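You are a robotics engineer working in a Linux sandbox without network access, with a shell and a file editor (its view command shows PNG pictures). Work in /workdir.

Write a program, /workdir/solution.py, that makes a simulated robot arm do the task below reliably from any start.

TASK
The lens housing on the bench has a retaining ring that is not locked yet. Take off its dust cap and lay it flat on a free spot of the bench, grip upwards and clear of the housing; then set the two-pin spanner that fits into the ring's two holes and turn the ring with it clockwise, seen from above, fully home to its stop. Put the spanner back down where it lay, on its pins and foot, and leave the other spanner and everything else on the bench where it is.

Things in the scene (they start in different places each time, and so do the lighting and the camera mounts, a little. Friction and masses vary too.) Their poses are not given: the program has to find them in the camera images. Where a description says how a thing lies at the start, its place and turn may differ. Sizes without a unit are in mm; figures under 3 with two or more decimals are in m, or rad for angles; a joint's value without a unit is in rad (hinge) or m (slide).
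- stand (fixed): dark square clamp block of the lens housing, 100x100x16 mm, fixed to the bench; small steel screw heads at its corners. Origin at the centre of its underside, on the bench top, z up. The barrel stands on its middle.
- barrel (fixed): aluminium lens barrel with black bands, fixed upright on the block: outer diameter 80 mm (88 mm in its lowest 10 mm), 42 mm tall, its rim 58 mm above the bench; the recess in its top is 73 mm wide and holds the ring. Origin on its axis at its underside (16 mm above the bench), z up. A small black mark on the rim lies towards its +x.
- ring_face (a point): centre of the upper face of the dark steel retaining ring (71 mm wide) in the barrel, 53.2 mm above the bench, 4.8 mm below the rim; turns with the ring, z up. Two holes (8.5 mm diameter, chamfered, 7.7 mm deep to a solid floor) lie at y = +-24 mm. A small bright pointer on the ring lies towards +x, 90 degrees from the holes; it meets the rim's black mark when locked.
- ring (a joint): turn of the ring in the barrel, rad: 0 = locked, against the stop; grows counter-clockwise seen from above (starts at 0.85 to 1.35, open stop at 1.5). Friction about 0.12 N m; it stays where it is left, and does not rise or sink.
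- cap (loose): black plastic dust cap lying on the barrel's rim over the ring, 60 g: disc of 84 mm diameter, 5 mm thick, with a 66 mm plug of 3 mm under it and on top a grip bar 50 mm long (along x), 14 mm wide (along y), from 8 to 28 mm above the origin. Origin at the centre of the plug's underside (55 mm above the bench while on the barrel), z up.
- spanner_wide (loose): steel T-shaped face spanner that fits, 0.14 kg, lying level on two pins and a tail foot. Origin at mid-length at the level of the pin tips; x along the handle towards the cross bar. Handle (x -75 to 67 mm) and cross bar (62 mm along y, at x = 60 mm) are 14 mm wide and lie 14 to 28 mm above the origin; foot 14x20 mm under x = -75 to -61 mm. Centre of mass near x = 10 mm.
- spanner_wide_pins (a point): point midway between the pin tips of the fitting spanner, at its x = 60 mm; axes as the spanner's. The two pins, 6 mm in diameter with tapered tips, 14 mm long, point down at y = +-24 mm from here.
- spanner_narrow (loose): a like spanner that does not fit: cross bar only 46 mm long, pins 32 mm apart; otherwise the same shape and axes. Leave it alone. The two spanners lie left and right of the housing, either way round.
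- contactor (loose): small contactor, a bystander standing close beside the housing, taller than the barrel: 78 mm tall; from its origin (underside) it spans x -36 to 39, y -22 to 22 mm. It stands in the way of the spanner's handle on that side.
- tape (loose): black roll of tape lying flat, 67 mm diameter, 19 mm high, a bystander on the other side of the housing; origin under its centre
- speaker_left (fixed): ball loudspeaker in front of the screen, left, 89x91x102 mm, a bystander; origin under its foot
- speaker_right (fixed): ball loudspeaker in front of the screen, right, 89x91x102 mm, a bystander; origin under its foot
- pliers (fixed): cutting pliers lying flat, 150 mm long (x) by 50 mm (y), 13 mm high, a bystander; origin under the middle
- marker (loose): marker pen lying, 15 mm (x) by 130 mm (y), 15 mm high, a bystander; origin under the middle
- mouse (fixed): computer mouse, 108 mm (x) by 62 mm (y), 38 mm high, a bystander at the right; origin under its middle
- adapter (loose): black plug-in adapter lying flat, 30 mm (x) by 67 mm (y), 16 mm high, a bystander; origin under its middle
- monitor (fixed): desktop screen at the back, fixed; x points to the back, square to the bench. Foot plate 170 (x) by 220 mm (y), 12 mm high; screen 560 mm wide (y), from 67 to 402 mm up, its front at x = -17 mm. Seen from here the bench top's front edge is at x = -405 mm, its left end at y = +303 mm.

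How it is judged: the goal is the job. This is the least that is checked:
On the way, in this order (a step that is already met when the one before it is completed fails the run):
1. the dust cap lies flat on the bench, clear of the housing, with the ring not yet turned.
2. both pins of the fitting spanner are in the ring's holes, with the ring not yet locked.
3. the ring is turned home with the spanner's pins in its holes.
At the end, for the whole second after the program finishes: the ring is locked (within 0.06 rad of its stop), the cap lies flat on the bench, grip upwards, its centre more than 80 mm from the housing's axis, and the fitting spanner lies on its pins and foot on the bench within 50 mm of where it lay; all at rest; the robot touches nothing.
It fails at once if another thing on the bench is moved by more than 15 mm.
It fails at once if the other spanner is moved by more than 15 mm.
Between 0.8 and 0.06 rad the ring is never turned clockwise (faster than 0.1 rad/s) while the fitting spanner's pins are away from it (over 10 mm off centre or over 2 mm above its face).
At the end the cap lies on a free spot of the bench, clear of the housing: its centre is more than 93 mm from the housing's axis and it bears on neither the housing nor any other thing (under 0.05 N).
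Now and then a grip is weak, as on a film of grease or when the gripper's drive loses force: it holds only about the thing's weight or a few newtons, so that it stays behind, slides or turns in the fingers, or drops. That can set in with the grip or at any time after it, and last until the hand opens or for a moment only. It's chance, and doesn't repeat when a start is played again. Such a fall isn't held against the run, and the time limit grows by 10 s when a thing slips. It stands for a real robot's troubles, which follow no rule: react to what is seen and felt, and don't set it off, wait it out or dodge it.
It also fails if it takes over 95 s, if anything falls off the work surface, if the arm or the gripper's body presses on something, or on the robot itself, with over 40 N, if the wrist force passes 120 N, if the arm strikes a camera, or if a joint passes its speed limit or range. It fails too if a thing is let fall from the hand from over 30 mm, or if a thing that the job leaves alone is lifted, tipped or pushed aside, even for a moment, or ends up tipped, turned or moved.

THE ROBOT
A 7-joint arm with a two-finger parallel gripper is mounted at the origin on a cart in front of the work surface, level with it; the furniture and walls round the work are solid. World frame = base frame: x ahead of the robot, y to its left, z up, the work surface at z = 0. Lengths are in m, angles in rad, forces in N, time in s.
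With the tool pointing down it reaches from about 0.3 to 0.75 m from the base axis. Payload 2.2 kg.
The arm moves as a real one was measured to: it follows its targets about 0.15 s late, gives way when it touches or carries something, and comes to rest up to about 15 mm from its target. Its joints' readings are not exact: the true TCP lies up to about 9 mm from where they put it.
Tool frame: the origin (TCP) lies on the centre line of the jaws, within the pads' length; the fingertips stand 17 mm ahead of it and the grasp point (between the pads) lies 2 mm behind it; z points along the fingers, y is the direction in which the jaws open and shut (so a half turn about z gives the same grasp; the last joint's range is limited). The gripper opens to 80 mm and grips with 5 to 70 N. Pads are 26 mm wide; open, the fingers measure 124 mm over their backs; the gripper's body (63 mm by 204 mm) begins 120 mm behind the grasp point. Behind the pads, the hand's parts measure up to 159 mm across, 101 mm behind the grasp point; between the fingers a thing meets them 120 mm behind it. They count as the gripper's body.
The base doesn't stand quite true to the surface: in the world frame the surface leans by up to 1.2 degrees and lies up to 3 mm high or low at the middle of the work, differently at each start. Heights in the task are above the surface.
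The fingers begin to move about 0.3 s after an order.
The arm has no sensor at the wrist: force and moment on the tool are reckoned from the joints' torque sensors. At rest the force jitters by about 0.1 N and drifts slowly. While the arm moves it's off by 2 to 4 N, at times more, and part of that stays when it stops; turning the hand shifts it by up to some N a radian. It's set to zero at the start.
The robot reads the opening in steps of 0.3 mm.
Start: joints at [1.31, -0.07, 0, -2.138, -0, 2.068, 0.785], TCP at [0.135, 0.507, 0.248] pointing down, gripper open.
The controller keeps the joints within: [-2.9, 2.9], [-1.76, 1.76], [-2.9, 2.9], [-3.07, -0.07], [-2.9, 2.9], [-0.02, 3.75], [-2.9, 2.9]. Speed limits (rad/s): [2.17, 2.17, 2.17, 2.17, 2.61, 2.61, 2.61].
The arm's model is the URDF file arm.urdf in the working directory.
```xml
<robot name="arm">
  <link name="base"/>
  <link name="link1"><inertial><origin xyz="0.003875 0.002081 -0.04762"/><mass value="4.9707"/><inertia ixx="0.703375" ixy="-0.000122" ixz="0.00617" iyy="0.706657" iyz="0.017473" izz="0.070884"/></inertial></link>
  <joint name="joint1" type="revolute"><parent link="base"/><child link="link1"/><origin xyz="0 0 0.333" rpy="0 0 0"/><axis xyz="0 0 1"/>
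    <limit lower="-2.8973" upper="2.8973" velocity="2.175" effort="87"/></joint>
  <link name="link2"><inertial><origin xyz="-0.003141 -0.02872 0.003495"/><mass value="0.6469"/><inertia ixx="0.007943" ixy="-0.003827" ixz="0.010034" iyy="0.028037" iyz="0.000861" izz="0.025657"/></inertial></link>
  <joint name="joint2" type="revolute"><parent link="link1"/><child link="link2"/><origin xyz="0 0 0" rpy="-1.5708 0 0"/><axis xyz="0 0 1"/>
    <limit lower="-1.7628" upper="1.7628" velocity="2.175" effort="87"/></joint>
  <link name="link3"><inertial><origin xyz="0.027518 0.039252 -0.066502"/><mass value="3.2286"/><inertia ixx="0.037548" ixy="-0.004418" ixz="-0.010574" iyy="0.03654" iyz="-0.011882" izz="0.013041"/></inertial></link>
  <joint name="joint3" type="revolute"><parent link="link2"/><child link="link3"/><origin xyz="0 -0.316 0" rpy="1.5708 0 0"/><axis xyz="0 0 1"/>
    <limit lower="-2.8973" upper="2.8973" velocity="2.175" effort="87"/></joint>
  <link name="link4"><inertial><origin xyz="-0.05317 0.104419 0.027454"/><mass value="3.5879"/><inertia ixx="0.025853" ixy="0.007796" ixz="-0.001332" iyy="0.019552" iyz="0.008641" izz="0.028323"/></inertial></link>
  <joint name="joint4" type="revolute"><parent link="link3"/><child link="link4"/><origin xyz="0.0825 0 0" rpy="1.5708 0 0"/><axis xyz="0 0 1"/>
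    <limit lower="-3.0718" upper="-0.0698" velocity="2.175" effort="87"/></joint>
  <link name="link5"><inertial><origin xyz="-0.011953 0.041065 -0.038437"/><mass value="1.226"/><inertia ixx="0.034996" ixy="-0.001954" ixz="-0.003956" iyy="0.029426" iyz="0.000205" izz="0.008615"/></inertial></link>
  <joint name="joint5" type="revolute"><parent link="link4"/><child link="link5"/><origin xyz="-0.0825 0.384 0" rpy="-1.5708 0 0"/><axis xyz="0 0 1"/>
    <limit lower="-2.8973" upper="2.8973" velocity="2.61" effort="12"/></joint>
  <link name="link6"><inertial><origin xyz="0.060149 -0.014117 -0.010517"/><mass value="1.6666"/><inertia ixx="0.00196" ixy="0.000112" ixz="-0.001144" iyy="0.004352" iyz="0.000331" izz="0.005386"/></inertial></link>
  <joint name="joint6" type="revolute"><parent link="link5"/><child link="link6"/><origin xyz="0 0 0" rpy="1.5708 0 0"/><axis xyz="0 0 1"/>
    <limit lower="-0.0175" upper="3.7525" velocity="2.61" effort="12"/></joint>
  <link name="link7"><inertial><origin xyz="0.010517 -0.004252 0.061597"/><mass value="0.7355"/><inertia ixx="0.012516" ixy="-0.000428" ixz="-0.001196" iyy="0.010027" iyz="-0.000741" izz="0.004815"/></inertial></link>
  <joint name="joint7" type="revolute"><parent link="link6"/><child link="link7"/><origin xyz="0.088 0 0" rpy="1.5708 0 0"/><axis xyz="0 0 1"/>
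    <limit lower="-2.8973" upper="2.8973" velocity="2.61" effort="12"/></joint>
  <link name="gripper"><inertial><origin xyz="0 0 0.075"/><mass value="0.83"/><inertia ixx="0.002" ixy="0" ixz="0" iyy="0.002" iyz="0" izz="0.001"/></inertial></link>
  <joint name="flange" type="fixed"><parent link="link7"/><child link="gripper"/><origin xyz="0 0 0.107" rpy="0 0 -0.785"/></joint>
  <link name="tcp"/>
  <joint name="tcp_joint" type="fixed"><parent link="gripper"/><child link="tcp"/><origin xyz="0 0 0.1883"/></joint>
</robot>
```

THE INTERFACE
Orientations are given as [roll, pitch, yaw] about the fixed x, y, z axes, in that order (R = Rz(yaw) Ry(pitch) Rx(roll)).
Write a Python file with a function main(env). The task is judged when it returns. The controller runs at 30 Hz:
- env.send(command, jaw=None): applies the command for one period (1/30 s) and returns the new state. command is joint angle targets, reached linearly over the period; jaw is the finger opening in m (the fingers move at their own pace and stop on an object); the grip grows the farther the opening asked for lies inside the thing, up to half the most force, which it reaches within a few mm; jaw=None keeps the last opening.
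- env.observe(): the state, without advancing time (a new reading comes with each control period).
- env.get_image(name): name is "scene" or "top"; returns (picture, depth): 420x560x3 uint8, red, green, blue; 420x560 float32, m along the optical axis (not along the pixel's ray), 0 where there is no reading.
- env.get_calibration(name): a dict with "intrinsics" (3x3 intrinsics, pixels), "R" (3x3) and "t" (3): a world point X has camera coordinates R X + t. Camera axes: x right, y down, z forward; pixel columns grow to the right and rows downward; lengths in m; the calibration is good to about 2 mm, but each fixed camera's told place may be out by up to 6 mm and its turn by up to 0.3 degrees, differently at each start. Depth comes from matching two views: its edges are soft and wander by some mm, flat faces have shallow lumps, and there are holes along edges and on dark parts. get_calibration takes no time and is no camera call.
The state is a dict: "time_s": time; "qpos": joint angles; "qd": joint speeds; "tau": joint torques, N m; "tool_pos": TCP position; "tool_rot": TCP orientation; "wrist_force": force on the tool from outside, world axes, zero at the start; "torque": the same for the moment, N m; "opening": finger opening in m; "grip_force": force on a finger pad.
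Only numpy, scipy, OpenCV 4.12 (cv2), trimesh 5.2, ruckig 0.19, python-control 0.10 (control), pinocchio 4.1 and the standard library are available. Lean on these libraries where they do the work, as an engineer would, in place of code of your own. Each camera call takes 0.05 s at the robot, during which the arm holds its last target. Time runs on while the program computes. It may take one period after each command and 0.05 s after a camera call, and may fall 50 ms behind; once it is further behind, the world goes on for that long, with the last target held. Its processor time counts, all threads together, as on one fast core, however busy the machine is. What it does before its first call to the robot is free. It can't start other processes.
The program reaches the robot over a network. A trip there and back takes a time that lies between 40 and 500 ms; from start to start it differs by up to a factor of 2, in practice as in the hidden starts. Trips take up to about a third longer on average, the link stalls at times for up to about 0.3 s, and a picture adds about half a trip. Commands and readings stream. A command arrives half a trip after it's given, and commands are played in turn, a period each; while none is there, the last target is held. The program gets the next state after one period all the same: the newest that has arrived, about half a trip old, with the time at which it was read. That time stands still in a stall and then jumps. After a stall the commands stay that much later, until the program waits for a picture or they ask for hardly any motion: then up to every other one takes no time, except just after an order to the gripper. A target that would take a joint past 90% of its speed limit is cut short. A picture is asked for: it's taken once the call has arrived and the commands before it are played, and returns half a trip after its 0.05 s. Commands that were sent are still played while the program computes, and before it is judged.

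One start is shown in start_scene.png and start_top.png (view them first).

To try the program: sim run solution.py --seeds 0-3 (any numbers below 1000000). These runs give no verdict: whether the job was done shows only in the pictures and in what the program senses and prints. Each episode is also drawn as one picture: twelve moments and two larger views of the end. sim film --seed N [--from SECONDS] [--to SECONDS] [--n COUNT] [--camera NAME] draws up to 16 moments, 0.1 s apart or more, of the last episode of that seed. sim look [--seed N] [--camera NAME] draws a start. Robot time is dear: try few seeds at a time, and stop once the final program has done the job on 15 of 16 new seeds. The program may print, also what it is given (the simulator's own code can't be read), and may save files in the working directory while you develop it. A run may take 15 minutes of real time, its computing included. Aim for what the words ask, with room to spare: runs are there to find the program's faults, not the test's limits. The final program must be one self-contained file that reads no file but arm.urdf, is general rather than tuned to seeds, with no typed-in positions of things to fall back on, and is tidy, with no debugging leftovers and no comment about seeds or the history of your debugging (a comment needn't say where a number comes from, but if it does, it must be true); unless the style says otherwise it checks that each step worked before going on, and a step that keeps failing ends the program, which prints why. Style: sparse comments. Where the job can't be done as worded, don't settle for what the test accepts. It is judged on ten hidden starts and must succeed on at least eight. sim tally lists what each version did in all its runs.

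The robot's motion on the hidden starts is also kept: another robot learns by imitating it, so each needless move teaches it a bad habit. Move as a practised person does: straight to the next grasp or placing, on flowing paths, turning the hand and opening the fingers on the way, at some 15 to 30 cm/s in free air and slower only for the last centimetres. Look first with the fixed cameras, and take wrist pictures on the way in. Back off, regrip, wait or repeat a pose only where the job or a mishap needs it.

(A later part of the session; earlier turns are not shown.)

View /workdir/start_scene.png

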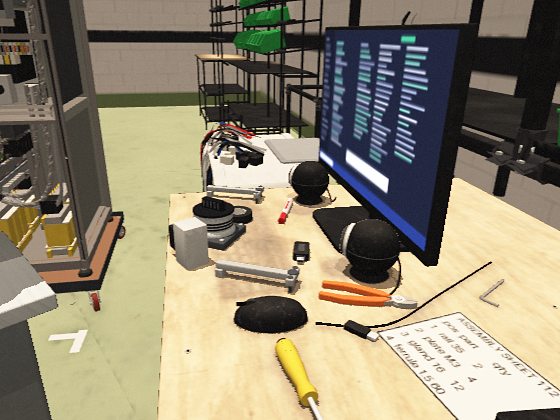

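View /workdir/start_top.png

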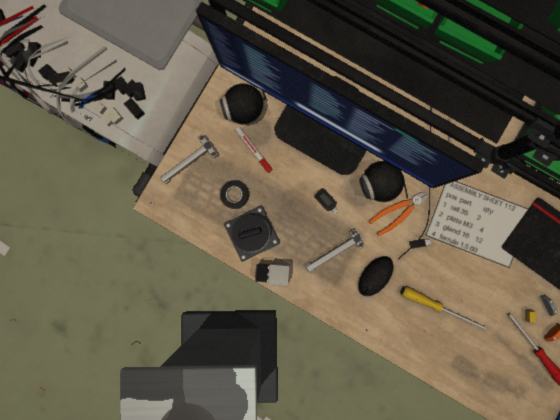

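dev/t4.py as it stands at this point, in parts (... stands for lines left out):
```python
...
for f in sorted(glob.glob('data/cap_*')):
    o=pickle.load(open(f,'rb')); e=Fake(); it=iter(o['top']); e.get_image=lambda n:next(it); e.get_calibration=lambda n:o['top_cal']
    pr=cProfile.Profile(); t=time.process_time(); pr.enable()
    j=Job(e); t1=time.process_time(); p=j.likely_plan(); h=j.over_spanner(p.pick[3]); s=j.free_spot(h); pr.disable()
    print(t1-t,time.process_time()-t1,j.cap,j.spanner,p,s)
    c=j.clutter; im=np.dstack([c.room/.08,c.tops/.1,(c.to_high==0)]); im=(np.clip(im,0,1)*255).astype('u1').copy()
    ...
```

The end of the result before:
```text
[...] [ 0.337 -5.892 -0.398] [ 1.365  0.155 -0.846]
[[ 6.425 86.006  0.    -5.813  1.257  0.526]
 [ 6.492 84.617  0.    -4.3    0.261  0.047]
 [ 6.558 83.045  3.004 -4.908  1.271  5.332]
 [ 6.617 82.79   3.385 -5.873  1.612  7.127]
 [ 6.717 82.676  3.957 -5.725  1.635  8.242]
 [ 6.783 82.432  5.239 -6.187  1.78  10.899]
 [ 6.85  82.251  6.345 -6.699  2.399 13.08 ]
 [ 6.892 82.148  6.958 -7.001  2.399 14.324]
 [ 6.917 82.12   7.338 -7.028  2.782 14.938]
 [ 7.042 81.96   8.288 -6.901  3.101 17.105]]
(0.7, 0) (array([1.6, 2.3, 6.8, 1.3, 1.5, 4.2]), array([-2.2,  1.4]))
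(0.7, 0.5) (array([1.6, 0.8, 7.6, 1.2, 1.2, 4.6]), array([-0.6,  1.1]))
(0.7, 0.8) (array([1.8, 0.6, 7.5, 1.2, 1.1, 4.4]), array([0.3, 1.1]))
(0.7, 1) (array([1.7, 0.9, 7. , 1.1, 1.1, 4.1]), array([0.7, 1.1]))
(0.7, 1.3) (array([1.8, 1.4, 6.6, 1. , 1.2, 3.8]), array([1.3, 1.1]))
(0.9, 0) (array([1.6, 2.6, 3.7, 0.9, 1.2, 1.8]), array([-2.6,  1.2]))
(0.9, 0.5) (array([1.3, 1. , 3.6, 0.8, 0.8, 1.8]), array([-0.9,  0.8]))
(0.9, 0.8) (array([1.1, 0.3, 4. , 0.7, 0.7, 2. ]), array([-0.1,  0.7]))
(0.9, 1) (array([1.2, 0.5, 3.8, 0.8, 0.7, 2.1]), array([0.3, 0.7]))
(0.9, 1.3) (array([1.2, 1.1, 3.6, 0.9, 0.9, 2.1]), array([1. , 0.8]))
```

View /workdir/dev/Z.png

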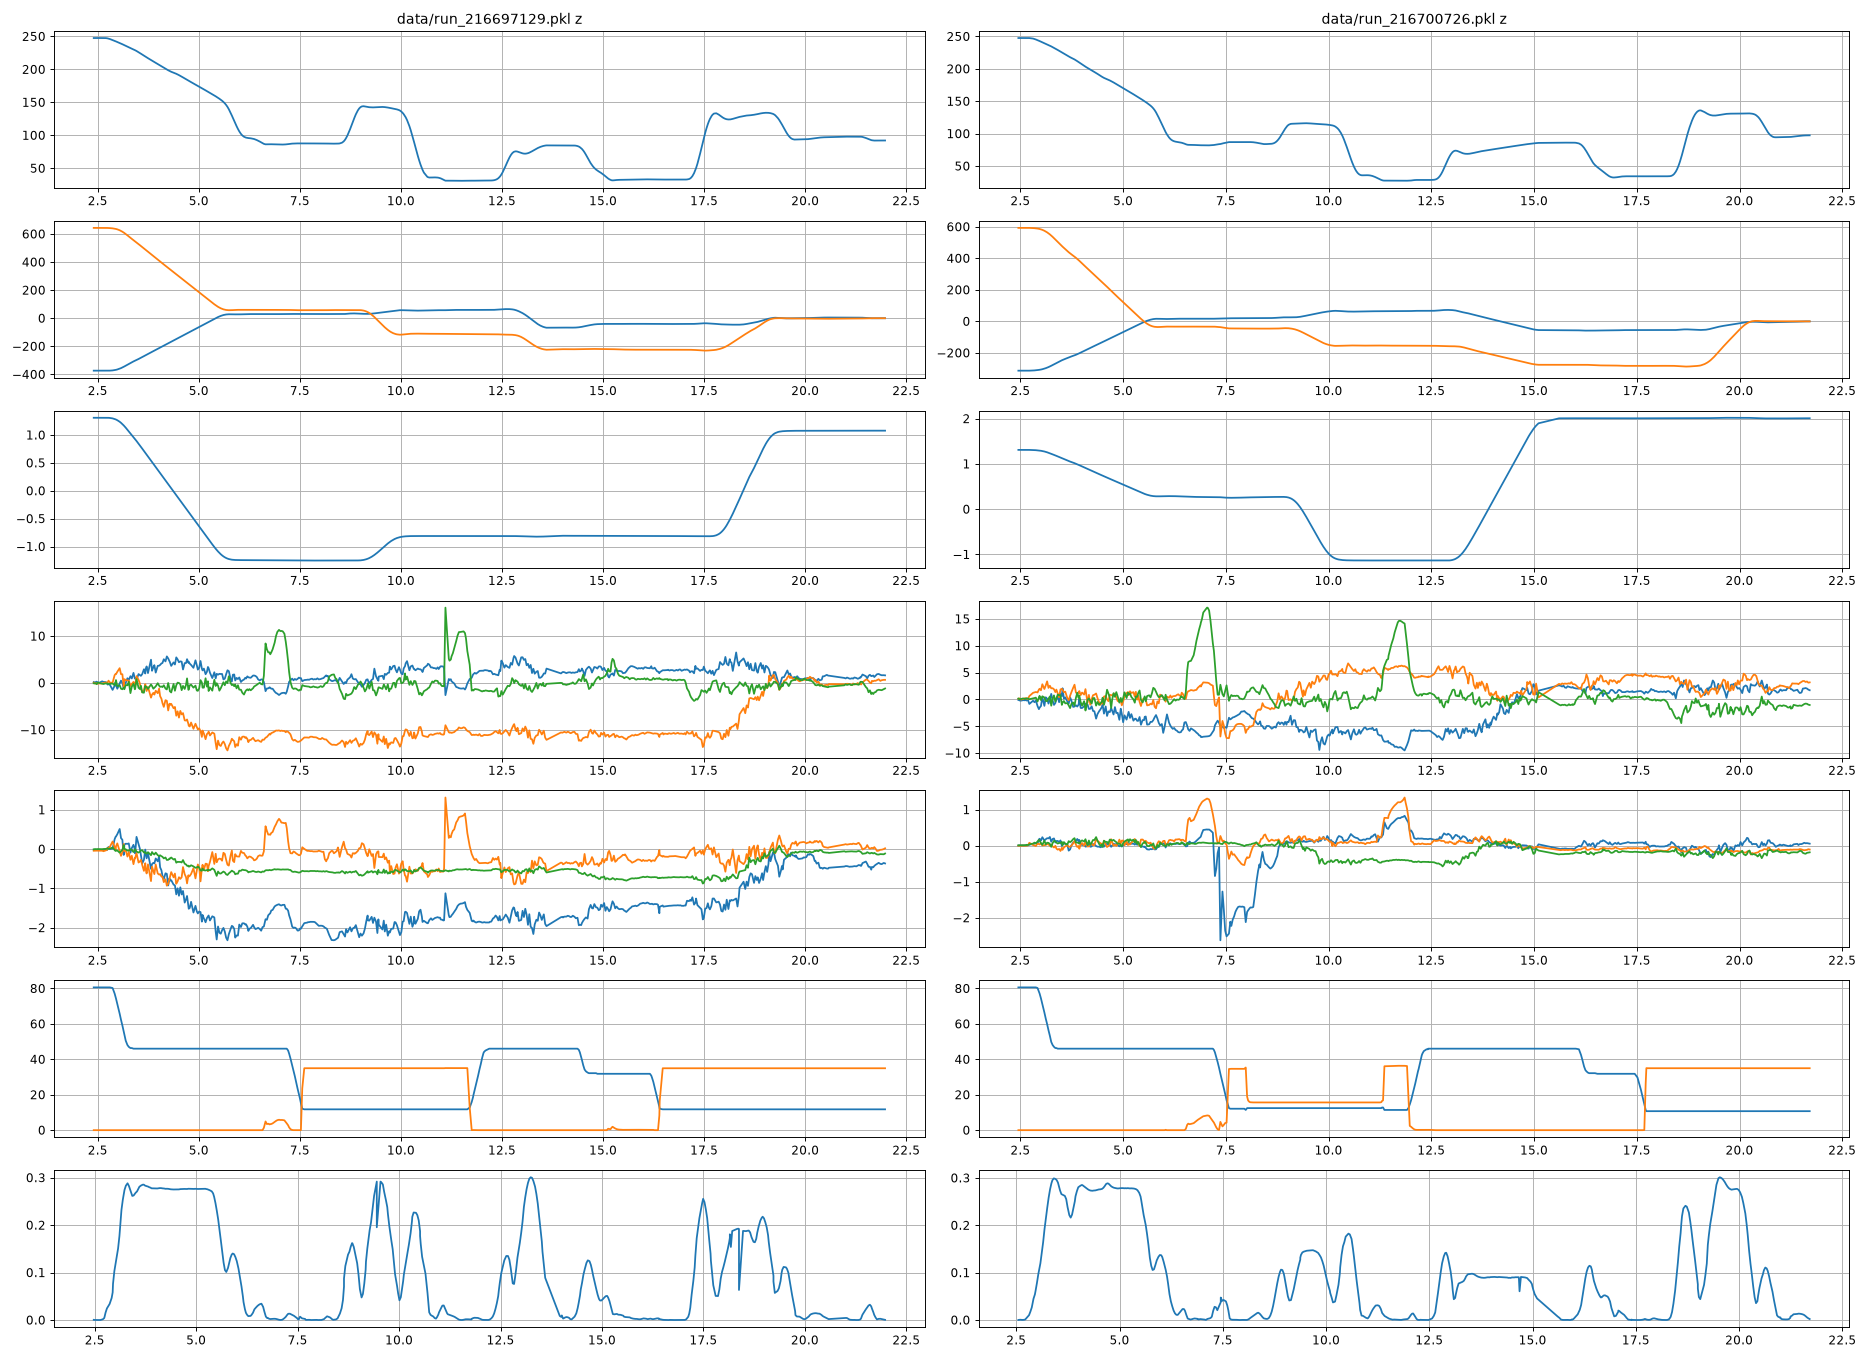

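```bash
cd /workdir; cp solution.py old/v1.py; cat > dev/ed.py <<'E'
s=open('old/v1.py').read()
def between(a,b,new):
    global s
    i=s.index(a); j=s.index(b,i) if b else len(s); s=s[:i]+new+s[j:]
def rep(a,b):
    global s
    assert s.count(a)==1,a; s=s.replace(a,b)
rep("from scipy import ndimage, optimize","from scipy import fft, ndimage, optimize")
rep("def tee(p, pin_y=WIDE):\n    \"\"\"A spanner, with the origin between its pins.\"\"\"\n    return np.maximum(box(p, -0.135, 0.007, 0.007),",
    "def tee(p, pin_y=WIDE, handle=0.135):\n    \"\"\"A spanner, with the origin between its pins.\"\"\"\n    return np.maximum(box(p, -handle, 0.007, 0.007),")
between("SPANNER_LOOK = ","# ---------------------------------------------------------------- seeing",'''class Finder:
    """Finds a shape, at any place within reach, in a mask."""

    STEP = 4 * MM
    AREA = grid(0.1, 0.1 + 215 * STEP, -0.68, -0.68 + 255 * STEP, STEP)

    def __init__(self, shape, turns=(0.0,), surround=1.0):
        self.turns = turns
        local = fft.ifftshift(self.AREA - self.AREA[108, 128], axes=(0, 1))
        kernels = []
        for yaw in turns:
            distance = shape(turned(local, -yaw))
            inside, around = soft(distance), (distance < -0.005) & (distance > -0.015)
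            kernels.append(inside / inside.sum() - surround * around / around.sum())
        self.spectra = fft.rfft2(np.float32(kernels)).conj()

    def __call__(self, view, mask, z):
        """Poses (x, y, yaw) with their scores, best first."""
        scores = fft.irfft2(fft.rfft2(view.sample(np.float32(mask), self.AREA, z)) * self.spectra)
        score, which = scores.max(0), scores.argmax(0)
        peaks = map(tuple, np.argwhere((score == ndimage.maximum_filter(score, 15)) & (score > 0.2)))
        return [(np.r_[self.AREA[p], self.turns[which[p]]], score[p])
                for p in sorted(peaks, key=score.__getitem__, reverse=True)[:8]]


FIND_DISC = Finder(lambda p: disc(p, CAP_RADIUS), surround=0.7)
FIND_TEE = Finder(lambda p: tee(p, handle=0.122), np.arange(48) * np.pi / 24, 0.7)
SPANNER_LOOK = {y: spanner_pattern(y) for y in (WIDE, NARROW)}
SPANNER_POINTS = points_in(tee, 6 * MM, MM)
CIRCLE = along(np.arange(12) * np.pi / 6)
FINGER_POINTS = grid(-0.012, 0.012, -0.03, 0.03, 0.012).reshape(-1, 2)


''')
between("    def search(self","def fit_bench",'''    def warmth(self, xy, z):
        """Red over blue, which tells the wood from the things on it, in light and in shadow."""
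        colour = np.log(np.maximum(self.sample(self.colour, xy, z), 0) + 8)
        return colour[..., 0] - colour[..., 2]


''')
between("    def capped(p):","    def heads(p)","")
between("    for guess in view.search(capped","        if score > 0.7",'''    for guess, _ in FIND_DISC(view, abs(view.height - 0.066) < 0.026, 0.063)[:4]:
        pose, score = view.fit(view.detail, (p, soft(heads(p))), guess, 0.018, 0.009, np.arange(0, np.pi / 2, 0.07),
                               3 * MM)
''')
between("def fit_cap(","Ring = namedtuple",'''def fit_cap(view, guess, reach, z=CAP_DISC):
    """Centre of the cap near a guess, and how well it matches."""
    p = points_in(lambda p: -abs(disc(p, CAP_RADIUS)), 1.5 * MM, 5 * MM)
    edge = view.visible((p, soft(-disc(p, CAP_RADIUS))), np.r_[guess, 0], z)
    if len(edge[0]) < len(p) / 2:
        return guess, 0.0
    pose, score = view.fit(np.log(view.colour[..., 0] + 8), edge, np.r_[guess, 0], z, reach, step=3 * MM)
    return pose[:2], score


def find_cap(view, first, housing):
    """Pose and height of the cap after a mishap: the dark disc that lies on top of what was there at first."""
    barrel = disc(first.points, CAP_RADIUS + 0.006, *housing) > 0
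    before = np.where(barrel, np.minimum(first.height, RING_FACE + 0.002), first.height)
    red = view.colour[..., 0]
    dark = red < 0.6 * np.median(red[abs(view.height) < 0.004])
    new = dark & (view.height > before + 0.003) & (view.height < 0.13)
    for guess, score in FIND_DISC(view, new, 0.0)[:1]:
        ring = 0.032 * along(np.linspace(0, 2 * np.pi, 40))
        z = np.median(view.sample(view.height, guess[:2] + ring, 0.0))
        centre = guess[:2] + (view.eye[:2] - guess[:2]) * z / view.eye[2]
        shifts = grid(-0.009, 0.009, -0.009, 0.009, 3 * MM).reshape(-1, 2)
        pose, shows = max((find_grip(view, centre + s, z - CAP_DISC) for s in shifts), key=lambda f: f[1])
        print('find_cap',score,pose,z,shows)
        if score > 0.35 and shows > 0.4:
            return pose, max(z - CAP_DISC, 0.0)
    raise Failed("the cap is not to be seen lying grip upwards")


Spanner = namedtuple("Spanner", "pose z rise")  # pose and height of the pins; the angle at which it rises to them


def fit_spanner(view, guess):
    """The spanner near a guess, how well it matches, and whether it is the wide one."""
    strip = grid(-0.105, -0.015, -0.008, 0.008, 2 * MM)
    pose, z, rise = guess, 0.0, 0.0
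    ridge = view.sample(view.height, placed(strip, pose), SPANNER_TOP).max(1)
    if abs(np.median(ridge) - SPANNER_TOP) > 0.008 or abs(np.median(ridge[:12]) - np.median(ridge[-12:])) > 0.01:
        slope, top = np.polyfit(strip[:, 0, 0], ridge, 1)
        rise = np.arctan(slope)
        z = top - SPANNER_TOP / np.cos(rise)
    towards_eye = turned(view.eye[:2] - pose[:2], -pose[2]) / view.eye[2]

    def look(pin_y, from_x=-1.0):
        p, values = part(SPANNER_LOOK[pin_y], SPANNER_LOOK[pin_y][0][:, 0] > from_x)
        flat = p * [np.cos(rise), 1] - [SPANNER_TOP * np.sin(rise), 0]
        return flat - np.outer(p[:, 0] * np.sin(rise), towards_eye), values

    top = z + SPANNER_TOP * np.cos(rise)
    pose = pose + np.r_[SPANNER_TOP * np.sin(rise) * along(pose[2]), 0]
    pose, score = view.fit(view.blue, look(WIDE), pose, top, 0.012, np.arange(-2, 3) * 0.05, 3 * MM)
    wide, narrow = (view.match(view.blue, look(y, -0.01), pose, top)[0] for y in (WIDE, NARROW))
    return Spanner(pose, z, rise), score, wide > narrow + 0.1


def find_spanner(view):
    thin = cv2.morphologyEx(view.height, cv2.MORPH_TOPHAT, cv2.getStructuringElement(cv2.MORPH_ELLIPSE, (15, 15)))
    for guess, _ in FIND_TEE(view, np.clip((thin - 0.006) / 0.012, 0, 1) * (view.covered < 0.5), SPANNER_TOP):
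        spanner, score, wide = fit_spanner(view, guess)
        print('cand',_,spanner,score,wide)
        if wide and score > 0.55:
            return spanner
    raise Failed("the fitting spanner is not to be seen lying pins down")


''')
between("        high = (self.tops","    def cells(",'''        high = (self.tops > 0.04) & (disc(self.xy, 0.055, *housing) < 0)
        self.to_high = ndimage.distance_transform_edt(~high) * self.STEP
        self.tops[disc(self.xy, 0.05, *housing) > 0] = RIM

        flat = abs(view.sample(cv2.GaussianBlur(view.height, (0, 0), 0.8), self.xy, 0.0)) < 0.005
        warmth = view.warmth(self.xy, 0.0)
        self.wood = np.median(warmth[flat])
        bare = flat & (abs(warmth - self.wood) < 0.25)
        labels, _ = ndimage.label(~bare, np.ones((3, 3)))
        bare |= np.bincount(labels.ravel())[labels] < 8
        self.room = ndimage.distance_transform_edt(bare) * self.STEP
        self.put_cap(None)

''')
between("    def set_disc","    def top_under",'''    def put_cap(self, centre, base=0.0):
        cap = 0 if centre is None else (disc(self.xy, 0.028, *centre) > 0) * (base + 0.028)
        self.near_tops = ndimage.maximum_filter(np.maximum(self.tops, cap), 9)

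''')
rep("FF * self","0.9 * self"); rep("IN * self","0.8 * self")
rep("        self.jaw, self.holding = None, False\n","        self.jaw, self.holding = None, False\n        self.moved = np.zeros(5)\n")
rep("        self.goal, self.q = pose, q\n","        self.moved, self.goal, self.q = pose - self.goal, pose, q\n")
between("        if self.state[\"time_s\"] > time:","# ---------------------------------------------------------------- the job",'''        if self.state["time_s"] > time:
            self.felt.append(Felt(self.state["time_s"], self.pose()[2], self.state["wrist_force"][2],
                                  -self.state["torque"] @ attitude(pose)[:, 2], self.state["grip_force"]))
        if self.holding and self.state["opening"] < 0.006:
            self.holding, self.load = False, 0.0
            raise Slipped("it is no longer between the fingers")

    def go(self, *legs, yields=(), check=lambda: None):
        for pose in flowing(self.goal, legs):
            self.step(pose, yields)
            check()

    def hold(self, seconds, until=lambda: False, yields=()):
        for _ in range(round(seconds / DT)):
            self.step(self.goal, yields)
            if until():
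                return True
        return False

    def brake(self):
        while length(self.moved) > 0.2 * MM:
            self.step(self.goal + 0.7 * self.moved)

    def recent(self, name, count):
        return np.array([getattr(f, name) for f in self.felt][-count:])

    def sinking(self):
        return -np.ptp(self.recent("z", 3)) / -np.ptp(self.recent("time", 3))

    def rise(self, name, count):
        values = self.recent(name, count)
        return values[-2:].mean() - np.median(values)

    def land(self, legs, lowest, speed):
        """Follows the legs and creeps on down; returns the pose of contact, or None if there is none above `lowest`."""
        above = legs[-1].pose
        for pose in flowing(self.goal, [*legs, Leg(above + (lowest - above[2]) * Z, speed, 0.006)]):
            creeping = pose[2] < above[2] + 0.002 and length(pose - above - (pose[2] - above[2]) * Z) < 0.002
            self.step(pose, (2,) if creeping else ())
            push = self.rise("force", 24)
            if creeping and (push > 8 or push > 2.5 and self.sinking() < 0.5 * speed
                             and self.pose()[2] - pose[2] < 0.02 + speed * 0.3):
                return self.pose()
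        return self.pose() if self.hold(0.5, lambda: self.rise("force", 24) > 2.5, (2,)) else None

    def ease(self, z):
        """Takes the pressure off after a landing."""
        self.go(Leg(self.goal + (z - self.goal[2]) * Z), yields=(2,))

    def grasp(self, weight):
        """Closes the fingers on a 14 mm bar, giving way to it."""
        self.jaw = 0.0
        self.hold(1.5, lambda: self.state["grip_force"] > 25 or self.state["opening"] < 0.006, (0, 1, 2))
        self.hold(2 * DT, yields=(0, 1, 2))
        if not (0.008 < self.state["opening"] < 0.018 and self.state["grip_force"] > 20):
            self.release(0.03)
            raise Slipped("the grip is not firm")
        self.holding, self.load = True, weight

    def release(self, opening):
        self.jaw, self.holding, self.load = opening, False, 0.0
        if not self.hold(1.6, lambda: self.state["opening"] > 0.018, (0, 1, 2)):
            raise Failed("the fingers do not open")


''')
rep("        return -np.ptp(self.recent(\"z\", 3)) / -np.ptp(self.recent(\"time\", 3))","        return np.ptp(self.recent(\"z\", 3)) / np.ptp(self.recent(\"time\", 3))")
rep("deque(maxlen=24)","deque(maxlen=45)")
rep('defaults=(FAST, 0.02))\n','defaults=(FAST, 0.02))\nFelt = namedtuple("Felt", "time z force twist grip")\n')
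between('Plan = namedtuple',None,'''Plan = namedtuple("Plan", "tip flip pick seat")
CAP_OPENING = 0.05


def flat(pose, turn=0.0):
    return pose[[0, 1, 3]] + [0, 0, turn]


class Job:
    def __init__(self, env):
        self.env, self.calibration = env, env.get_calibration("top")
        self.first = self.view = View([env.get_image("top") for _ in range(2)], self.calibration)
        self.housing = find_housing(self.first)
        self.cap, self.cap_base = find_grip(self.first, self.housing, CAP_ON_BARREL)[0], CAP_ON_BARREL
        self.spanner = find_spanner(self.first)
        self.home = self.spanner.pose
        self.clutter = Clutter(self.first, self.housing)
        self.arm = Arm(env, MODEL, self.first.bench)
        self.ring, self.stop_felt, self.locked = None, False, False
        self.clues = [(axis, 0.0, 0.007) for axis in np.eye(2)]

    def picture(self, count=1):
        return View([self.env.get_image("top") for _ in range(count)], self.calibration, self.first.bench)

    # ---- where the arm may be

    def gap(self, q):
        """Distance from the arm's body to the tall things."""
        return (self.clutter.tall.query(self.arm.balls(q), distance_upper_bound=0.15)[0] - Arm.RADII).min()

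    def in_sight(self, q, points, margin=0.004):
        balls, rays = self.arm.balls(q) - self.first.eye, points - self.first.eye
        rays /= np.linalg.norm(rays, axis=1, keepdims=True)
        return np.all((balls ** 2).sum(1) - (rays @ balls.T) ** 2 > (Arm.RADII + margin) ** 2, 1)

    def route(self, end, outline=FINGER_POINTS, turn=0.0, margin=0.025, blend=0.025, start=None):
        """Legs up, over everything on the way, and down to `end`, for an outline whose underside is at the tip."""
        start = self.arm.goal if start is None else start
        z = self.clutter.top_under(outline, flat(start, turn), flat(end, turn)) + margin
        return [Leg(start + max(z - start[2], 0) * Z, FAST, 0.003), Leg(end + max(z - end[2], 0) * Z, FAST, blend),
                Leg(end, FAST, blend)]

    def viewpoint(self, near, points):
        """The pose nearest to `near` at which the arm hides none of the points."""
        shifts = grid(-0.3, 0.12, -0.36, 0.42, 0.03).reshape(-1, 2)
        detour = np.hypot(*shifts.T) + 0.7 * np.hypot(*(near[:2] + shifts - self.arm.goal[:2]).T)
        for shift in shifts[np.argsort(detour)]:
            pose = near + np.r_[shift, 0, 0, 0]
            q = self.arm.joints(pose) if np.hypot(*pose[:2]) > 0.3 and pose[0] > 0.15 else None
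            if q is not None and self.in_sight(q, points, 0.008).all() and self.gap(q) > 0.025:
                return pose
        raise Failed("there is no pose that leaves the camera a free view")

    def look(self, near, points, count=1, margin=0.025):
        legs = self.route(self.viewpoint(near, points), margin=margin)
        self.arm.go(*legs[:2])
        self.view = self.picture(count)

    def look_after_mishap(self):
        arm = self.arm
        place = arm.pose()[:2]
        arm.refer(tip=FINGERTIP * UP)
        near = np.r_[arm.goal[:2], 0.14, np.clip(arm.goal[3], -1.2, 2.2), 0]
        points = np.vstack([self.ring_points()] + [at_height(place + r * CIRCLE, 0.02) for r in (0.03, 0.08, 0.14)])
        self.look(near, points, 2, margin=0.06)

    def ring_points(self):
        return at_height(self.housing + 0.04 * CIRCLE, RIM)

    # ---- where the hand truly is

    def reading(self):
        return self.arm.pose()[:2] - self.arm.offset[:2]

    def learn(self, *clues):
        """Each clue is (a, b, spread) for a . offset = b."""
        self.clues += clues
        a, b, spread = map(np.array, zip(*self.clues))
        offset = np.linalg.lstsq(a / spread[:, None], b / spread, rcond=None)[0]
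        self.arm.refer(offset=np.r_[offset, self.arm.offset[2]])

    def doubt(self, direction):
        return np.sqrt(direction @ np.linalg.solve(sum(np.outer(a, a) / s ** 2 for a, _, s in self.clues), direction))

    def learn_from_sighting(self, taken, seen):
        """Both are (hand yaw, seen place - reading) of a thing centred in the jaws and fixed along them."""
        x0, x1, y1 = along(taken[0]), along(seen[0]), along(seen[0] + np.pi / 2)
        self.learn((y1, y1 @ seen[1], 0.001), (x1 - x0, x1 @ seen[1] - x0 @ taken[1], 0.002))

    # ---- planning

    def grip_reach(self):
        """How far from the pins to take the handle: near its centre of mass, unless something lies beside it."""
        if self.spanner.z or self.spanner.rise:
            return 0.066
        p = grid(-0.11, -0.03, -0.023, 0.023, 2 * MM)
        foreign = abs(self.first.warmth(placed(p, self.spanner.pose), 0.014) - self.clutter.wood) > 0.25
        foreign &= abs(p[..., 1]) > 0.014
        return min((0.058, 0.066, 0.074, 0.084), key=lambda r: (foreign & (abs(p[..., 0] + r) < 0.016)).sum() + 300 * r)

    def grasps(self, backs):
        """Ways to hold the spanner, the hand leaning back towards its tail by one of the given angles."""
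        spanner, reach = self.spanner, self.grip_reach()
        for flip, back in product((0, np.pi), backs):
            ahead = np.cos(flip)
            fingertips = np.array([reach * ahead, 0, -0.014 + 0.013 * min(back, 0)])
            tip = FINGERTIP * UP + attitude(-back * ahead * LEAN).T @ fingertips
            pick = np.r_[spanner.pose[:2], spanner.z, wrap(spanner.pose[2] + flip - 0.5) + 0.5,
                         -(back + spanner.rise) * ahead]
            qs = [self.arm.joints(p, tip) for p in (pick, pick + 0.1 * Z)]
            if all(q is not None for q in qs):
                crowding = 400 * max(0.025 - min(map(self.gap, qs)), 0)
                yield abs(pick[3] - self.arm.goal[3]) + 3 * abs(back) + crowding, Plan(tip, flip, pick, None)

    def plan_return(self):
        plans = [(cost, plan) for cost, plan in self.grasps((0.0, 0.15, -0.6 * self.spanner.rise))
                 if self.arm.joints(self.home_pose(plan), plan.tip) is not None]
        return min(plans, key=lambda p: p[0], default=(0, None))[1]

    def home_pose(self, plan):
        lean = plan.pick[4] + self.spanner.rise * np.cos(plan.flip)
        return np.r_[self.home[:2], 0, wrap(self.home[2] + plan.flip - 0.5) + 0.5, lean]

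    def plan_turn(self, pointer, angle):
        """Chooses the handle's side and the grasp: free to swing, in the camera's sight, with little turning."""
        sweep = np.linspace(0.05, -angle - 0.2, 10)
        outline = np.vstack([SPANNER_POINTS, FINGER_POINTS * [1, 0.8] - [0.06, 0]])
        head = grid(-0.007, 0.007, -0.03, 0.03, 0.012).reshape(-1, 2)
        tail = grid(-0.135, -0.095, 0, 0, 0.008).reshape(-1, 2)
        grasps, plans = list(self.grasps((0.0, 0.1, 0.2, -0.12))), []
        for yaw in pointer + np.array([0, np.pi]):
            swept = np.vstack([placed(outline, np.r_[self.housing, yaw + a]) for a in sweep])
            room = self.clutter.to_high[self.clutter.cells(swept)].min()
            for cost, plan in grasps if room > 0.004 else []:
                seat = np.r_[self.housing, RING_FACE, wrap(yaw + plan.flip - 1.1) + 1.1, plan.pick[4]]
                qs = [self.arm.joints(p, plan.tip) for p in (seat + 0.012 * Z, seat + sweep[-1] * YAW)]
                if any(q is None for q in qs):
                    continue
                seen = [self.in_sight(qs[0], at_height(placed(p, np.r_[self.housing, yaw]), 0.093)).mean()
                        for p in (head, tail)]
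                cost += (abs(seat[3] - plan.pick[3]) - 4 * max(seen[0], 0.6 * seen[1])
                         + 400 * (max(0.02 - room, 0) + max(0.025 - min(map(self.gap, qs)), 0)))
                plans.append((cost, plan._replace(seat=seat)))
        return min(plans, key=lambda p: p[0], default=(0, None))[1]

    def over_spanner(self):
        """Where to wait over the spanner, expecting its handle to swing on the side away from the tall neighbour."""
        around = np.arange(0, 2 * np.pi, 0.1)
        blocked = around[np.argmin(self.clutter.to_high[self.clutter.cells(self.housing + 0.075 * along(around))])]
        plan = self.plan_turn(blocked + 0.7, 0.7) or self.plan_return()
        if plan is None:
            raise Failed("the spanner is out of reach")
        return np.r_[placed([-0.058, 0], self.home), SPANNER_TOP + 0.03, plan.pick[3:]]

    def free_spot(self, hover):
        """A place for the cap with room all round, near the way to the spanner and in sight from there."""
        clutter = self.clutter
        reach = np.linalg.norm(clutter.xy, axis=-1)
        free = ((clutter.room > CAP_RADIUS + 0.012) & (disc(clutter.xy, 0.12, *self.housing) < 0)
                & (reach > 0.35) & (reach < 0.7))
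        spots = clutter.xy[free]
        cost = (np.linalg.norm(spots - self.cap[:2], axis=1) + 0.5 * np.linalg.norm(spots - self.home[:2], axis=1)
                + 12 * np.maximum(CAP_RADIUS + 0.03 - clutter.room[free], 0))
        q = self.arm.joints(hover)
        if q is not None and len(spots):
            rims = at_height((spots[:, None] + 0.05 * CIRCLE).reshape(-1, 2), CAP_DISC)
            cost += 0.15 * (1 - self.in_sight(q, rims).reshape(len(spots), -1).mean(1))
        for spot in spots[np.argsort(cost)]:
            q = self.arm.joints(np.r_[spot, CAP_DISC, hover[3], 0])
            if q is not None and self.gap(q) > 0.025:
                return spot
        raise Failed("there is no free spot for the cap")

    # ---- the cap

    def take_cap(self, next_yaw, seated):
        """Finds the cap's disc with the fingertips and grips the bar just above it."""
        arm = self.arm
        top = self.cap_base + CAP_DISC
        grips = [np.r_[self.cap[:2], top + 0.014, self.cap[2] + k * np.pi, 0] for k in range(-2, 3)]
        grips = [g for g in grips if arm.joints(g) is not None]
        if not grips:
            raise Failed("the cap is out of reach")
        grip = min(grips, key=lambda g: abs(g[3] - next_yaw) + 0.3 * abs(g[3] - arm.goal[3]))
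        arm.jaw = CAP_OPENING
        self.clutter.put_cap(self.cap[:2], self.cap_base)
        contact = arm.land(self.route(grip, margin=0.035, blend=0.035), top - 0.025, 0.03)
        if contact is None or contact[2] > top + 0.018:
            raise Slipped("the fingers did not come down beside the grip")
        arm.jaw = 0.0
        arm.ease(contact[2] + 0.002)
        if seated:
            arm.refer(offset=arm.offset + (top - contact[2]) * UP)
        arm.grasp(0.6)
        taken = (arm.pose()[3], self.cap[:2] - self.reading())
        arm.refer(tip=arm.tip + (CAP_DISC + 0.002) * UP)
        if seated:
            across = along(taken[0] + np.pi / 2)
            self.learn((across, across @ taken[1], 0.004))
        self.clutter.put_cap(None)
        return taken

    def lay_cap(self, spot, yaw):
        arm = self.arm
        legs = self.route(np.r_[spot, 0.01, yaw, 0], CAP_RADIUS * np.vstack([CIRCLE, CIRCLE / 2]), margin=0.02,
                          blend=0.018, start=np.r_[arm.pose()[:2], arm.goal[2:]])
        contact = arm.land(legs, -0.025, 0.025)
        if contact is None:
            raise Failed("the cap does not reach the bench")
        print(f"cap down at {contact[2] / MM:.1f} mm")
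        arm.jaw, arm.holding = CAP_OPENING, False
        laid = (arm.pose()[3], self.reading())
        arm.ease(contact[2])
        arm.release(CAP_OPENING)
        arm.refer(tip=FINGERTIP * UP)
        self.clutter.put_cap(spot)
        return laid

    def cap_lies_free(self, centre):
        around = self.view.sample(self.view.height, centre + 0.033 * along(np.linspace(0, 2 * np.pi, 40)), CAP_DISC)
        print('free',self.clutter.room[self.clutter.cells(centre)],np.percentile(around,[20,50,80])/MM,find_grip(self.view, centre, 0.0)[1])
        return (self.clutter.room[self.clutter.cells(centre)] > CAP_RADIUS + 0.002
                and np.linalg.norm(centre - self.housing) > 0.102
                and np.percentile(around, 80) < CAP_DISC + 0.008 and find_grip(self.view, centre, 0.0)[1] > 0.4)

    def uncap(self):
        hover = self.over_spanner()
        for attempt in range(ATTEMPTS):
            try:
                spot = self.free_spot(hover)
                taken = self.take_cap(hover[3], seated=attempt == 0)
                laid = self.lay_cap(spot, hover[3])
                self.look(hover, np.vstack([self.ring_points(), at_height(spot + 0.04 * CIRCLE, CAP_DISC)]))
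                centre, score = fit_cap(self.view, spot, 0.024)
                print('cap',(centre-spot)/MM,score)
                if score < 0.6 or not self.cap_lies_free(centre):
                    raise Slipped("it does not lie flat and free where it was put")
                self.learn_from_sighting(taken, (laid[0], centre - laid[1]))
                print('offset',self.arm.offset/MM)
                return
            except Slipped as mishap:
                print("cap:", mishap)
                self.arm.brake()
                self.look_after_mishap()
                self.cap, self.cap_base = find_cap(self.view, self.first, self.housing)
                self.clutter.put_cap(self.cap[:2], self.cap_base)
                if self.cap_lies_free(self.cap[:2]):
                    return
        raise Failed("the cap could not be laid on the bench")

    # ---- the spanner

    def take_spanner(self, plan):
        arm = self.arm
        arm.refer(tip=plan.tip)
        disturbed = bool(self.spanner.z or self.spanner.rise)
        self.opening = arm.jaw = min(0.023 + 4 * self.doubt(along(plan.pick[3] + np.pi / 2)) + 0.01 * disturbed, 0.044)
        above = plan.pick + 0.02 * Z
        fingers = FINGER_POINTS + (attitude(plan.pick[4] * LEAN) @ (FINGERTIP * UP - plan.tip))[:2]
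        legs = self.route(above, fingers, margin=0.006 + 0.04 * disturbed)[:2]

        def unhindered():
            if arm.recent("grip", 2).min() > 1.5:
                raise Slipped("a fingertip came down on something")

        arm.go(*legs, Leg(plan.pick, 0.07, 0.008), check=unhindered)
        arm.hold(0.2, unhindered)
        arm.grasp(1.4)
        pose = arm.pose()
        print('picked',(pose-plan.pick)/MM,self.opening)
        arm.refer(tip=arm.tip + (self.spanner.z - pose[2]) * attitude(pose).T @ UP)
        return pose[3], self.spanner.pose[:2] - self.reading()

    def sight_spanner(self, plan, taken):
        """Measures where the held spanner is, and makes its pins the tip."""
        arm = self.arm
        view = self.picture()
        arm.hold(DT)
        pose = arm.pose()
        seen, z = flat(pose, plan.flip), pose[2] + SPANNER_TOP
        look = SPANNER_LOOK[WIDE]
        look = part(look, abs(look[0][:, 0] + abs(plan.tip[0])) > 0.022)
        for reach in (0.012, 0.0015):
            pattern = view.visible(look, seen, z)
            if len(pattern[0]) < 120:
                print('hidden')
                return
            seen, score = view.fit(view.detail, pattern, seen, z, reach, step=1.5 * MM)
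        hh=view.sample(view.height,placed(pattern[0][tee(pattern[0])>.003],seen),z)
        print('sight',len(pattern[0]),(pattern[0][:,0]>-.05).mean(),(seen-flat(pose, plan.flip))/MM,score,(pose-arm.goal)/MM,(np.percentile(hh,[50,80])-z)/MM)
        self.env.extra.append(('sight',len(self.env.img)-1,seen,z))
        if score < 0.35:
            raise Slipped("it has shifted in the fingers")
        self.learn_from_sighting(taken, (pose[3], seen[:2] - self.reading()))
        arm.refer(tip=arm.tip + attitude(pose).T @ np.r_[seen[:2] - arm.pose()[:2], 0])

    def seat_pins(self, seat):
        """Lowers the pins; if they land on the ring's face, feels for the holes along a spiral."""
        arm = self.arm

        def seated():
            return arm.pose()[2] < RING_FACE - 0.005

        contact = arm.land([Leg(seat + 0.006 * Z, 0.04)], RING_FACE - HOLE_DEPTH - 0.016, 0.016)
        if contact is None:
            raise Slipped("the pins met nothing")
        print('contact',(contact-seat)/MM)
        if contact[2] > RING_FACE + 0.005:
            raise Slipped("it has shifted in the fingers")
        if not seated():
            arm.ease(contact[2] - 0.004)
            centre = arm.goal
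            for t in np.arange(0, 4.5, DT):
                arm.step(centre + np.r_[0.0033 * np.sqrt(t) * along(7.5 * np.sqrt(t)), -min(0.002 * t, 0.003), 0, 0], (2,))
                if seated():
                    break
            else:
                raise Slipped("the pins did not find the holes")
            print('found',t,(arm.pose()-seat)/MM)
        return np.r_[arm.pose()[:2], min(arm.pose()[2], RING_FACE - HOLE_DEPTH) - 0.001, seat[3:]]

    def turn_ring(self, start, angle):
        """Turns clockwise, following the pins, until the stop is felt; then takes the twist off them."""
        arm = self.arm
        free = (0, 1, 2, 5)
        near = start - angle * YAW
        drift, slack = np.zeros(5), start[3]
        for pose in flowing(arm.goal, [Leg(start), Leg(near, 0.13, 0.002), Leg(near - 0.45 * YAW, 0.035, 0.006)]):
            drift[:2] += 0.06 * (arm.pose() - pose - drift)[:2]
            arm.step(pose + drift, free)
            yaw, twist = arm.pose()[3], arm.rise("twist", 45)
            slack = yaw if twist < 0.12 else slack
            if twist > (0.3 if yaw < near[3] + 0.1 else 0.8):
                print('stop',start[3]-yaw,start[3]-slack,angle,twist,(arm.pose()-start)/MM)
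                arm.go(Leg(np.r_[arm.pose()[:2], start[2], min(slack, yaw + 0.1) + 0.04, start[4]]), yields=free)
                self.stop_felt = True
                return
        raise Slipped("the ring's stop was not felt")

    def lock_ring(self, plan, taken):
        arm = self.arm

        def firm():
            if arm.recent("grip", 6).max() < 10:
                raise Slipped("the grip has gone weak")

        seat = np.r_[self.ring.centre, plan.seat[2:]]
        arm.go(*self.route(seat + 0.014 * Z, SPANNER_POINTS, plan.flip, margin=0.018, blend=0.02), check=firm)
        arm.hold(0.2, firm)
        self.sight_spanner(plan, taken)
        self.turn_ring(self.seat_pins(seat), self.ring.pointer - self.ring.mark)

    def lay_spanner(self, plan, home, leeway):
        """Sets the spanner down at `home`; `leeway` is how far it may hang lower than it should."""
        arm = self.arm
        legs = self.route(home + leeway * Z, SPANNER_POINTS, plan.flip, margin=0.012 + leeway, blend=0.018)
        contact = arm.land(legs, -0.025, 0.025)
        if contact is None:
            raise Failed("the spanner does not reach the bench")
        print('down',(contact-home)/MM)
        arm.jaw, arm.holding = self.opening, False
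        arm.ease(contact[2])
        arm.release(self.opening)
        arm.refer(tip=FINGERTIP * UP)

    def use_spanner(self):
        """Picks the spanner up, locks the ring if that is still to do and the spanner stood level, and puts it home."""
        arm, spanner = self.arm, self.spanner
        turning = not (self.locked or spanner.z or spanner.rise)
        plan = self.plan_turn(self.ring.pointer, self.ring.pointer - self.ring.mark) if turning else self.plan_return()
        if plan is None:
            raise Failed("there is no way to take and swing the spanner")
        print('plan',plan)
        taken = self.take_spanner(plan)
        q_taken, leeway = arm.state["qpos"].copy(), 0.008 if turning else 0.022
        if turning:
            try:
                self.lock_ring(plan, taken)
            except Slipped as mishap:
                if not arm.holding:
                    raise
                print("spanner:", mishap)
                arm.brake()
                leeway = 0.022
        home = self.home_pose(plan)
        if np.linalg.norm(spanner.pose[:2] - self.home[:2]) < 0.003:
            home[:3] = arm.pose(q_taken)[:3] * [1, 1, not spanner.z]
        self.lay_spanner(plan, home, leeway)

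    def spanner_is_home(self):
        pose, z, rise = self.spanner
        return not (z or rise) and np.linalg.norm(placed([-0.06, 0], pose) - placed([-0.06, 0], self.home)) < 0.02

    def lock(self):
        self.ring = find_ring(self.view, self.housing)
        print('ring',self.ring,self.ring.pointer-self.ring.mark)
        for _ in range(ATTEMPTS + 1):
            try:
                self.use_spanner()
                self.look(self.arm.goal + 0.05 * Z, np.vstack([
                    self.ring_points(), at_height(placed(SPANNER_POINTS[::3], self.home), SPANNER_TOP)]))
                self.spanner, score, wide = fit_spanner(self.view, self.home)
                print('home',(self.spanner.pose-self.home)/MM,self.spanner[1:],score)
                if score < 0.55 or not wide:
                    raise Slipped("it does not lie where it was put")
            except Slipped as mishap:
                print("spanner:", mishap)
                self.arm.brake()
                self.look_after_mishap()
                self.spanner = find_spanner(self.view)
            if tee(turned(self.housing - self.spanner.pose[:2], -self.spanner.pose[2])) < -0.04:
                self.ring = find_ring(self.view, self.housing, self.ring.mark)
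                left = self.ring.pointer - self.ring.mark
                print('left',left)
                self.locked = self.stop_felt = self.stop_felt and left < 0.08
            if self.locked and self.spanner_is_home():
                return
        raise Failed("the spanner could not be put back" if self.locked else "the ring could not be locked")


def main(env):
    np.set_printoptions(precision=2,suppress=True)
    try:
        job = Job(env)
        job.uncap()
        print("the cap lies on the bench")
        job.lock()
        print("the ring is locked and the spanner is back")
    except Failed as reason:
        print("stopped:", reason)
''')
rep("DT = 1 / 30\n",'MODEL = pin.buildModelFromUrdf("arm.urdf")\nDT = 1 / 30\n')
open('solution.py','w').write(s)
E
python dev/ed.py; sed -i 's/p=j.likely_plan(); h=j.over_spanner(p.pick\[3\])/h=p=j.over_spanner(); print(j.grip_reach())/; /^for f in sorted(glob.glob(.data\/run/,$d' dev/t4.py; OMP_NUM_THREADS=1 python dev/t4.py
```

```text
cand 0.79348755 Spanner(pose=array([ 0.438, -0.393,  5.329]), z=0.0, rise=0.0) 0.9296664595603943 True
0.058
0.9254142950000004 0.04758766999999997 [ 0.467 -0.159  1.62 ] Spanner(pose=array([ 0.438, -0.393,  5.329]), z=0.0, rise=0.0) [ 0.405 -0.346  0.058  2.187  0.   ] [ 0.536 -0.02 ]
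cand 0.872423 Spanner(pose=array([ 0.508, -0.398,  5.471]), z=0.0, rise=0.0) 0.9030123353004456 True
0.084
0.33933181300000026 0.05046053299999986 [ 0.54  -0.081  1.89 ] Spanner(pose=array([ 0.508, -0.398,  5.471]), z=0.0, rise=0.0) [ 0.468 -0.356  0.058 -0.812 -0.1  ] [ 0.46  -0.236]
cand 0.82365006 Spanner(pose=array([ 0.409, -0.406,  5.149]), z=0.0, rise=0.0) 0.8886716961860657 True
0.058
0.2122028440000001 0.053449062000000325 [ 0.463 -0.123  0.27 ] Spanner(pose=array([ 0.409, -0.406,  5.149]), z=0.0, rise=0.0) [ 0.384 -0.353  0.058  2.007  0.   ] [ 0.528 -0.232]
cand 0.8357049 Spanner(pose=array([ 0.415, -0.424,  5.05 ]), z=0.0, rise=0.0) 0.9010179042816162 True
0.058
0.2923765849999995 0.05806708600000032 [ 0.492 -0.148  2.88 ] Spanner(pose=array([ 0.415, -0.424,  5.05 ]), z=0.0, rise=0.0) [ 0.396 -0.369  0.058  1.908  0.   ] [ 0.52 -0.28]
cand 0.8789975 Spanner(pose=array([ 0.534, -0.039,  4.724]), z=0.0, rise=0.0) 0.9080761671066284 True
0.058
0.2731066630000001 0.056617241999999735 [ 0.504 -0.147  0.93 ] Spanner(pose=array([ 0.534, -0.039,  4.724]), z=0.0, rise=0.0) [0.534 0.019 0.058 1.582 0.   ] [ 0.592 -0.24 ]
cand 0.84692484 Spanner(pose=array([ 0.6  , -0.04 ,  5.161]), z=0.0, rise=0.0) 0.9031603932380676 True
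0.058
0.3903773340000001 0.048412922999999886 [ 0.498 -0.173  0.45 ] Spanner(pose=array([ 0.6  , -0.04 ,  5.161]), z=0.0, rise=0.0) [ 0.575  0.012  0.058 -1.122 -0.1  ] [ 0.5   -0.048]
         35370 function calls (35367 primitive calls) in 0.439 seconds

   Ordered by: cumulative time
   List reduced from 338 to 18 due to restriction <18>

   ncalls  tottime  percall  cumtime  percall filename:lineno(function)
        1    0.000    0.000    0.390    0.390 /workdir/solution.py:572(__init__)
        1    0.002    0.002    0.213    0.213 /workdir/solution.py:286(find_spanner)
        2    0.003    0.001    0.177    0.089 /workdir/solution.py:114(__call__)
        2    0.152    0.076    0.152    0.076 {built-in method scipy.fft._pocketfft.pypocketfft.c2r}
      108    0.042    0.000    0.086    0.001 /workdir/solution.py:167(match)
        2    0.002    0.001    0.084    0.042 /workdir/solution.py:177(fit)
        1    0.000    0.000    0.064    0.064 /workdir/solution.py:207(find_housing)
        1    0.015    0.015    0.054    0.054 /workdir/solution.py:136(__init__)
        1    0.017    0.017    0.048    0.048 /workdir/solution.py:328(__init__)
      115    0.003    0.000    0.041    0.000 /workdir/solution.py:158(sample)
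        1    0.000    0.000    0.037    0.037 /workdir/solution.py:708(over_spanner)
        1    0.000    0.000    0.037    0.037 /workdir/solution.py:686(plan_turn)
        1    0.000    0.000    0.029    0.029 /workdir/solution.py:263(fit_spanner)
```

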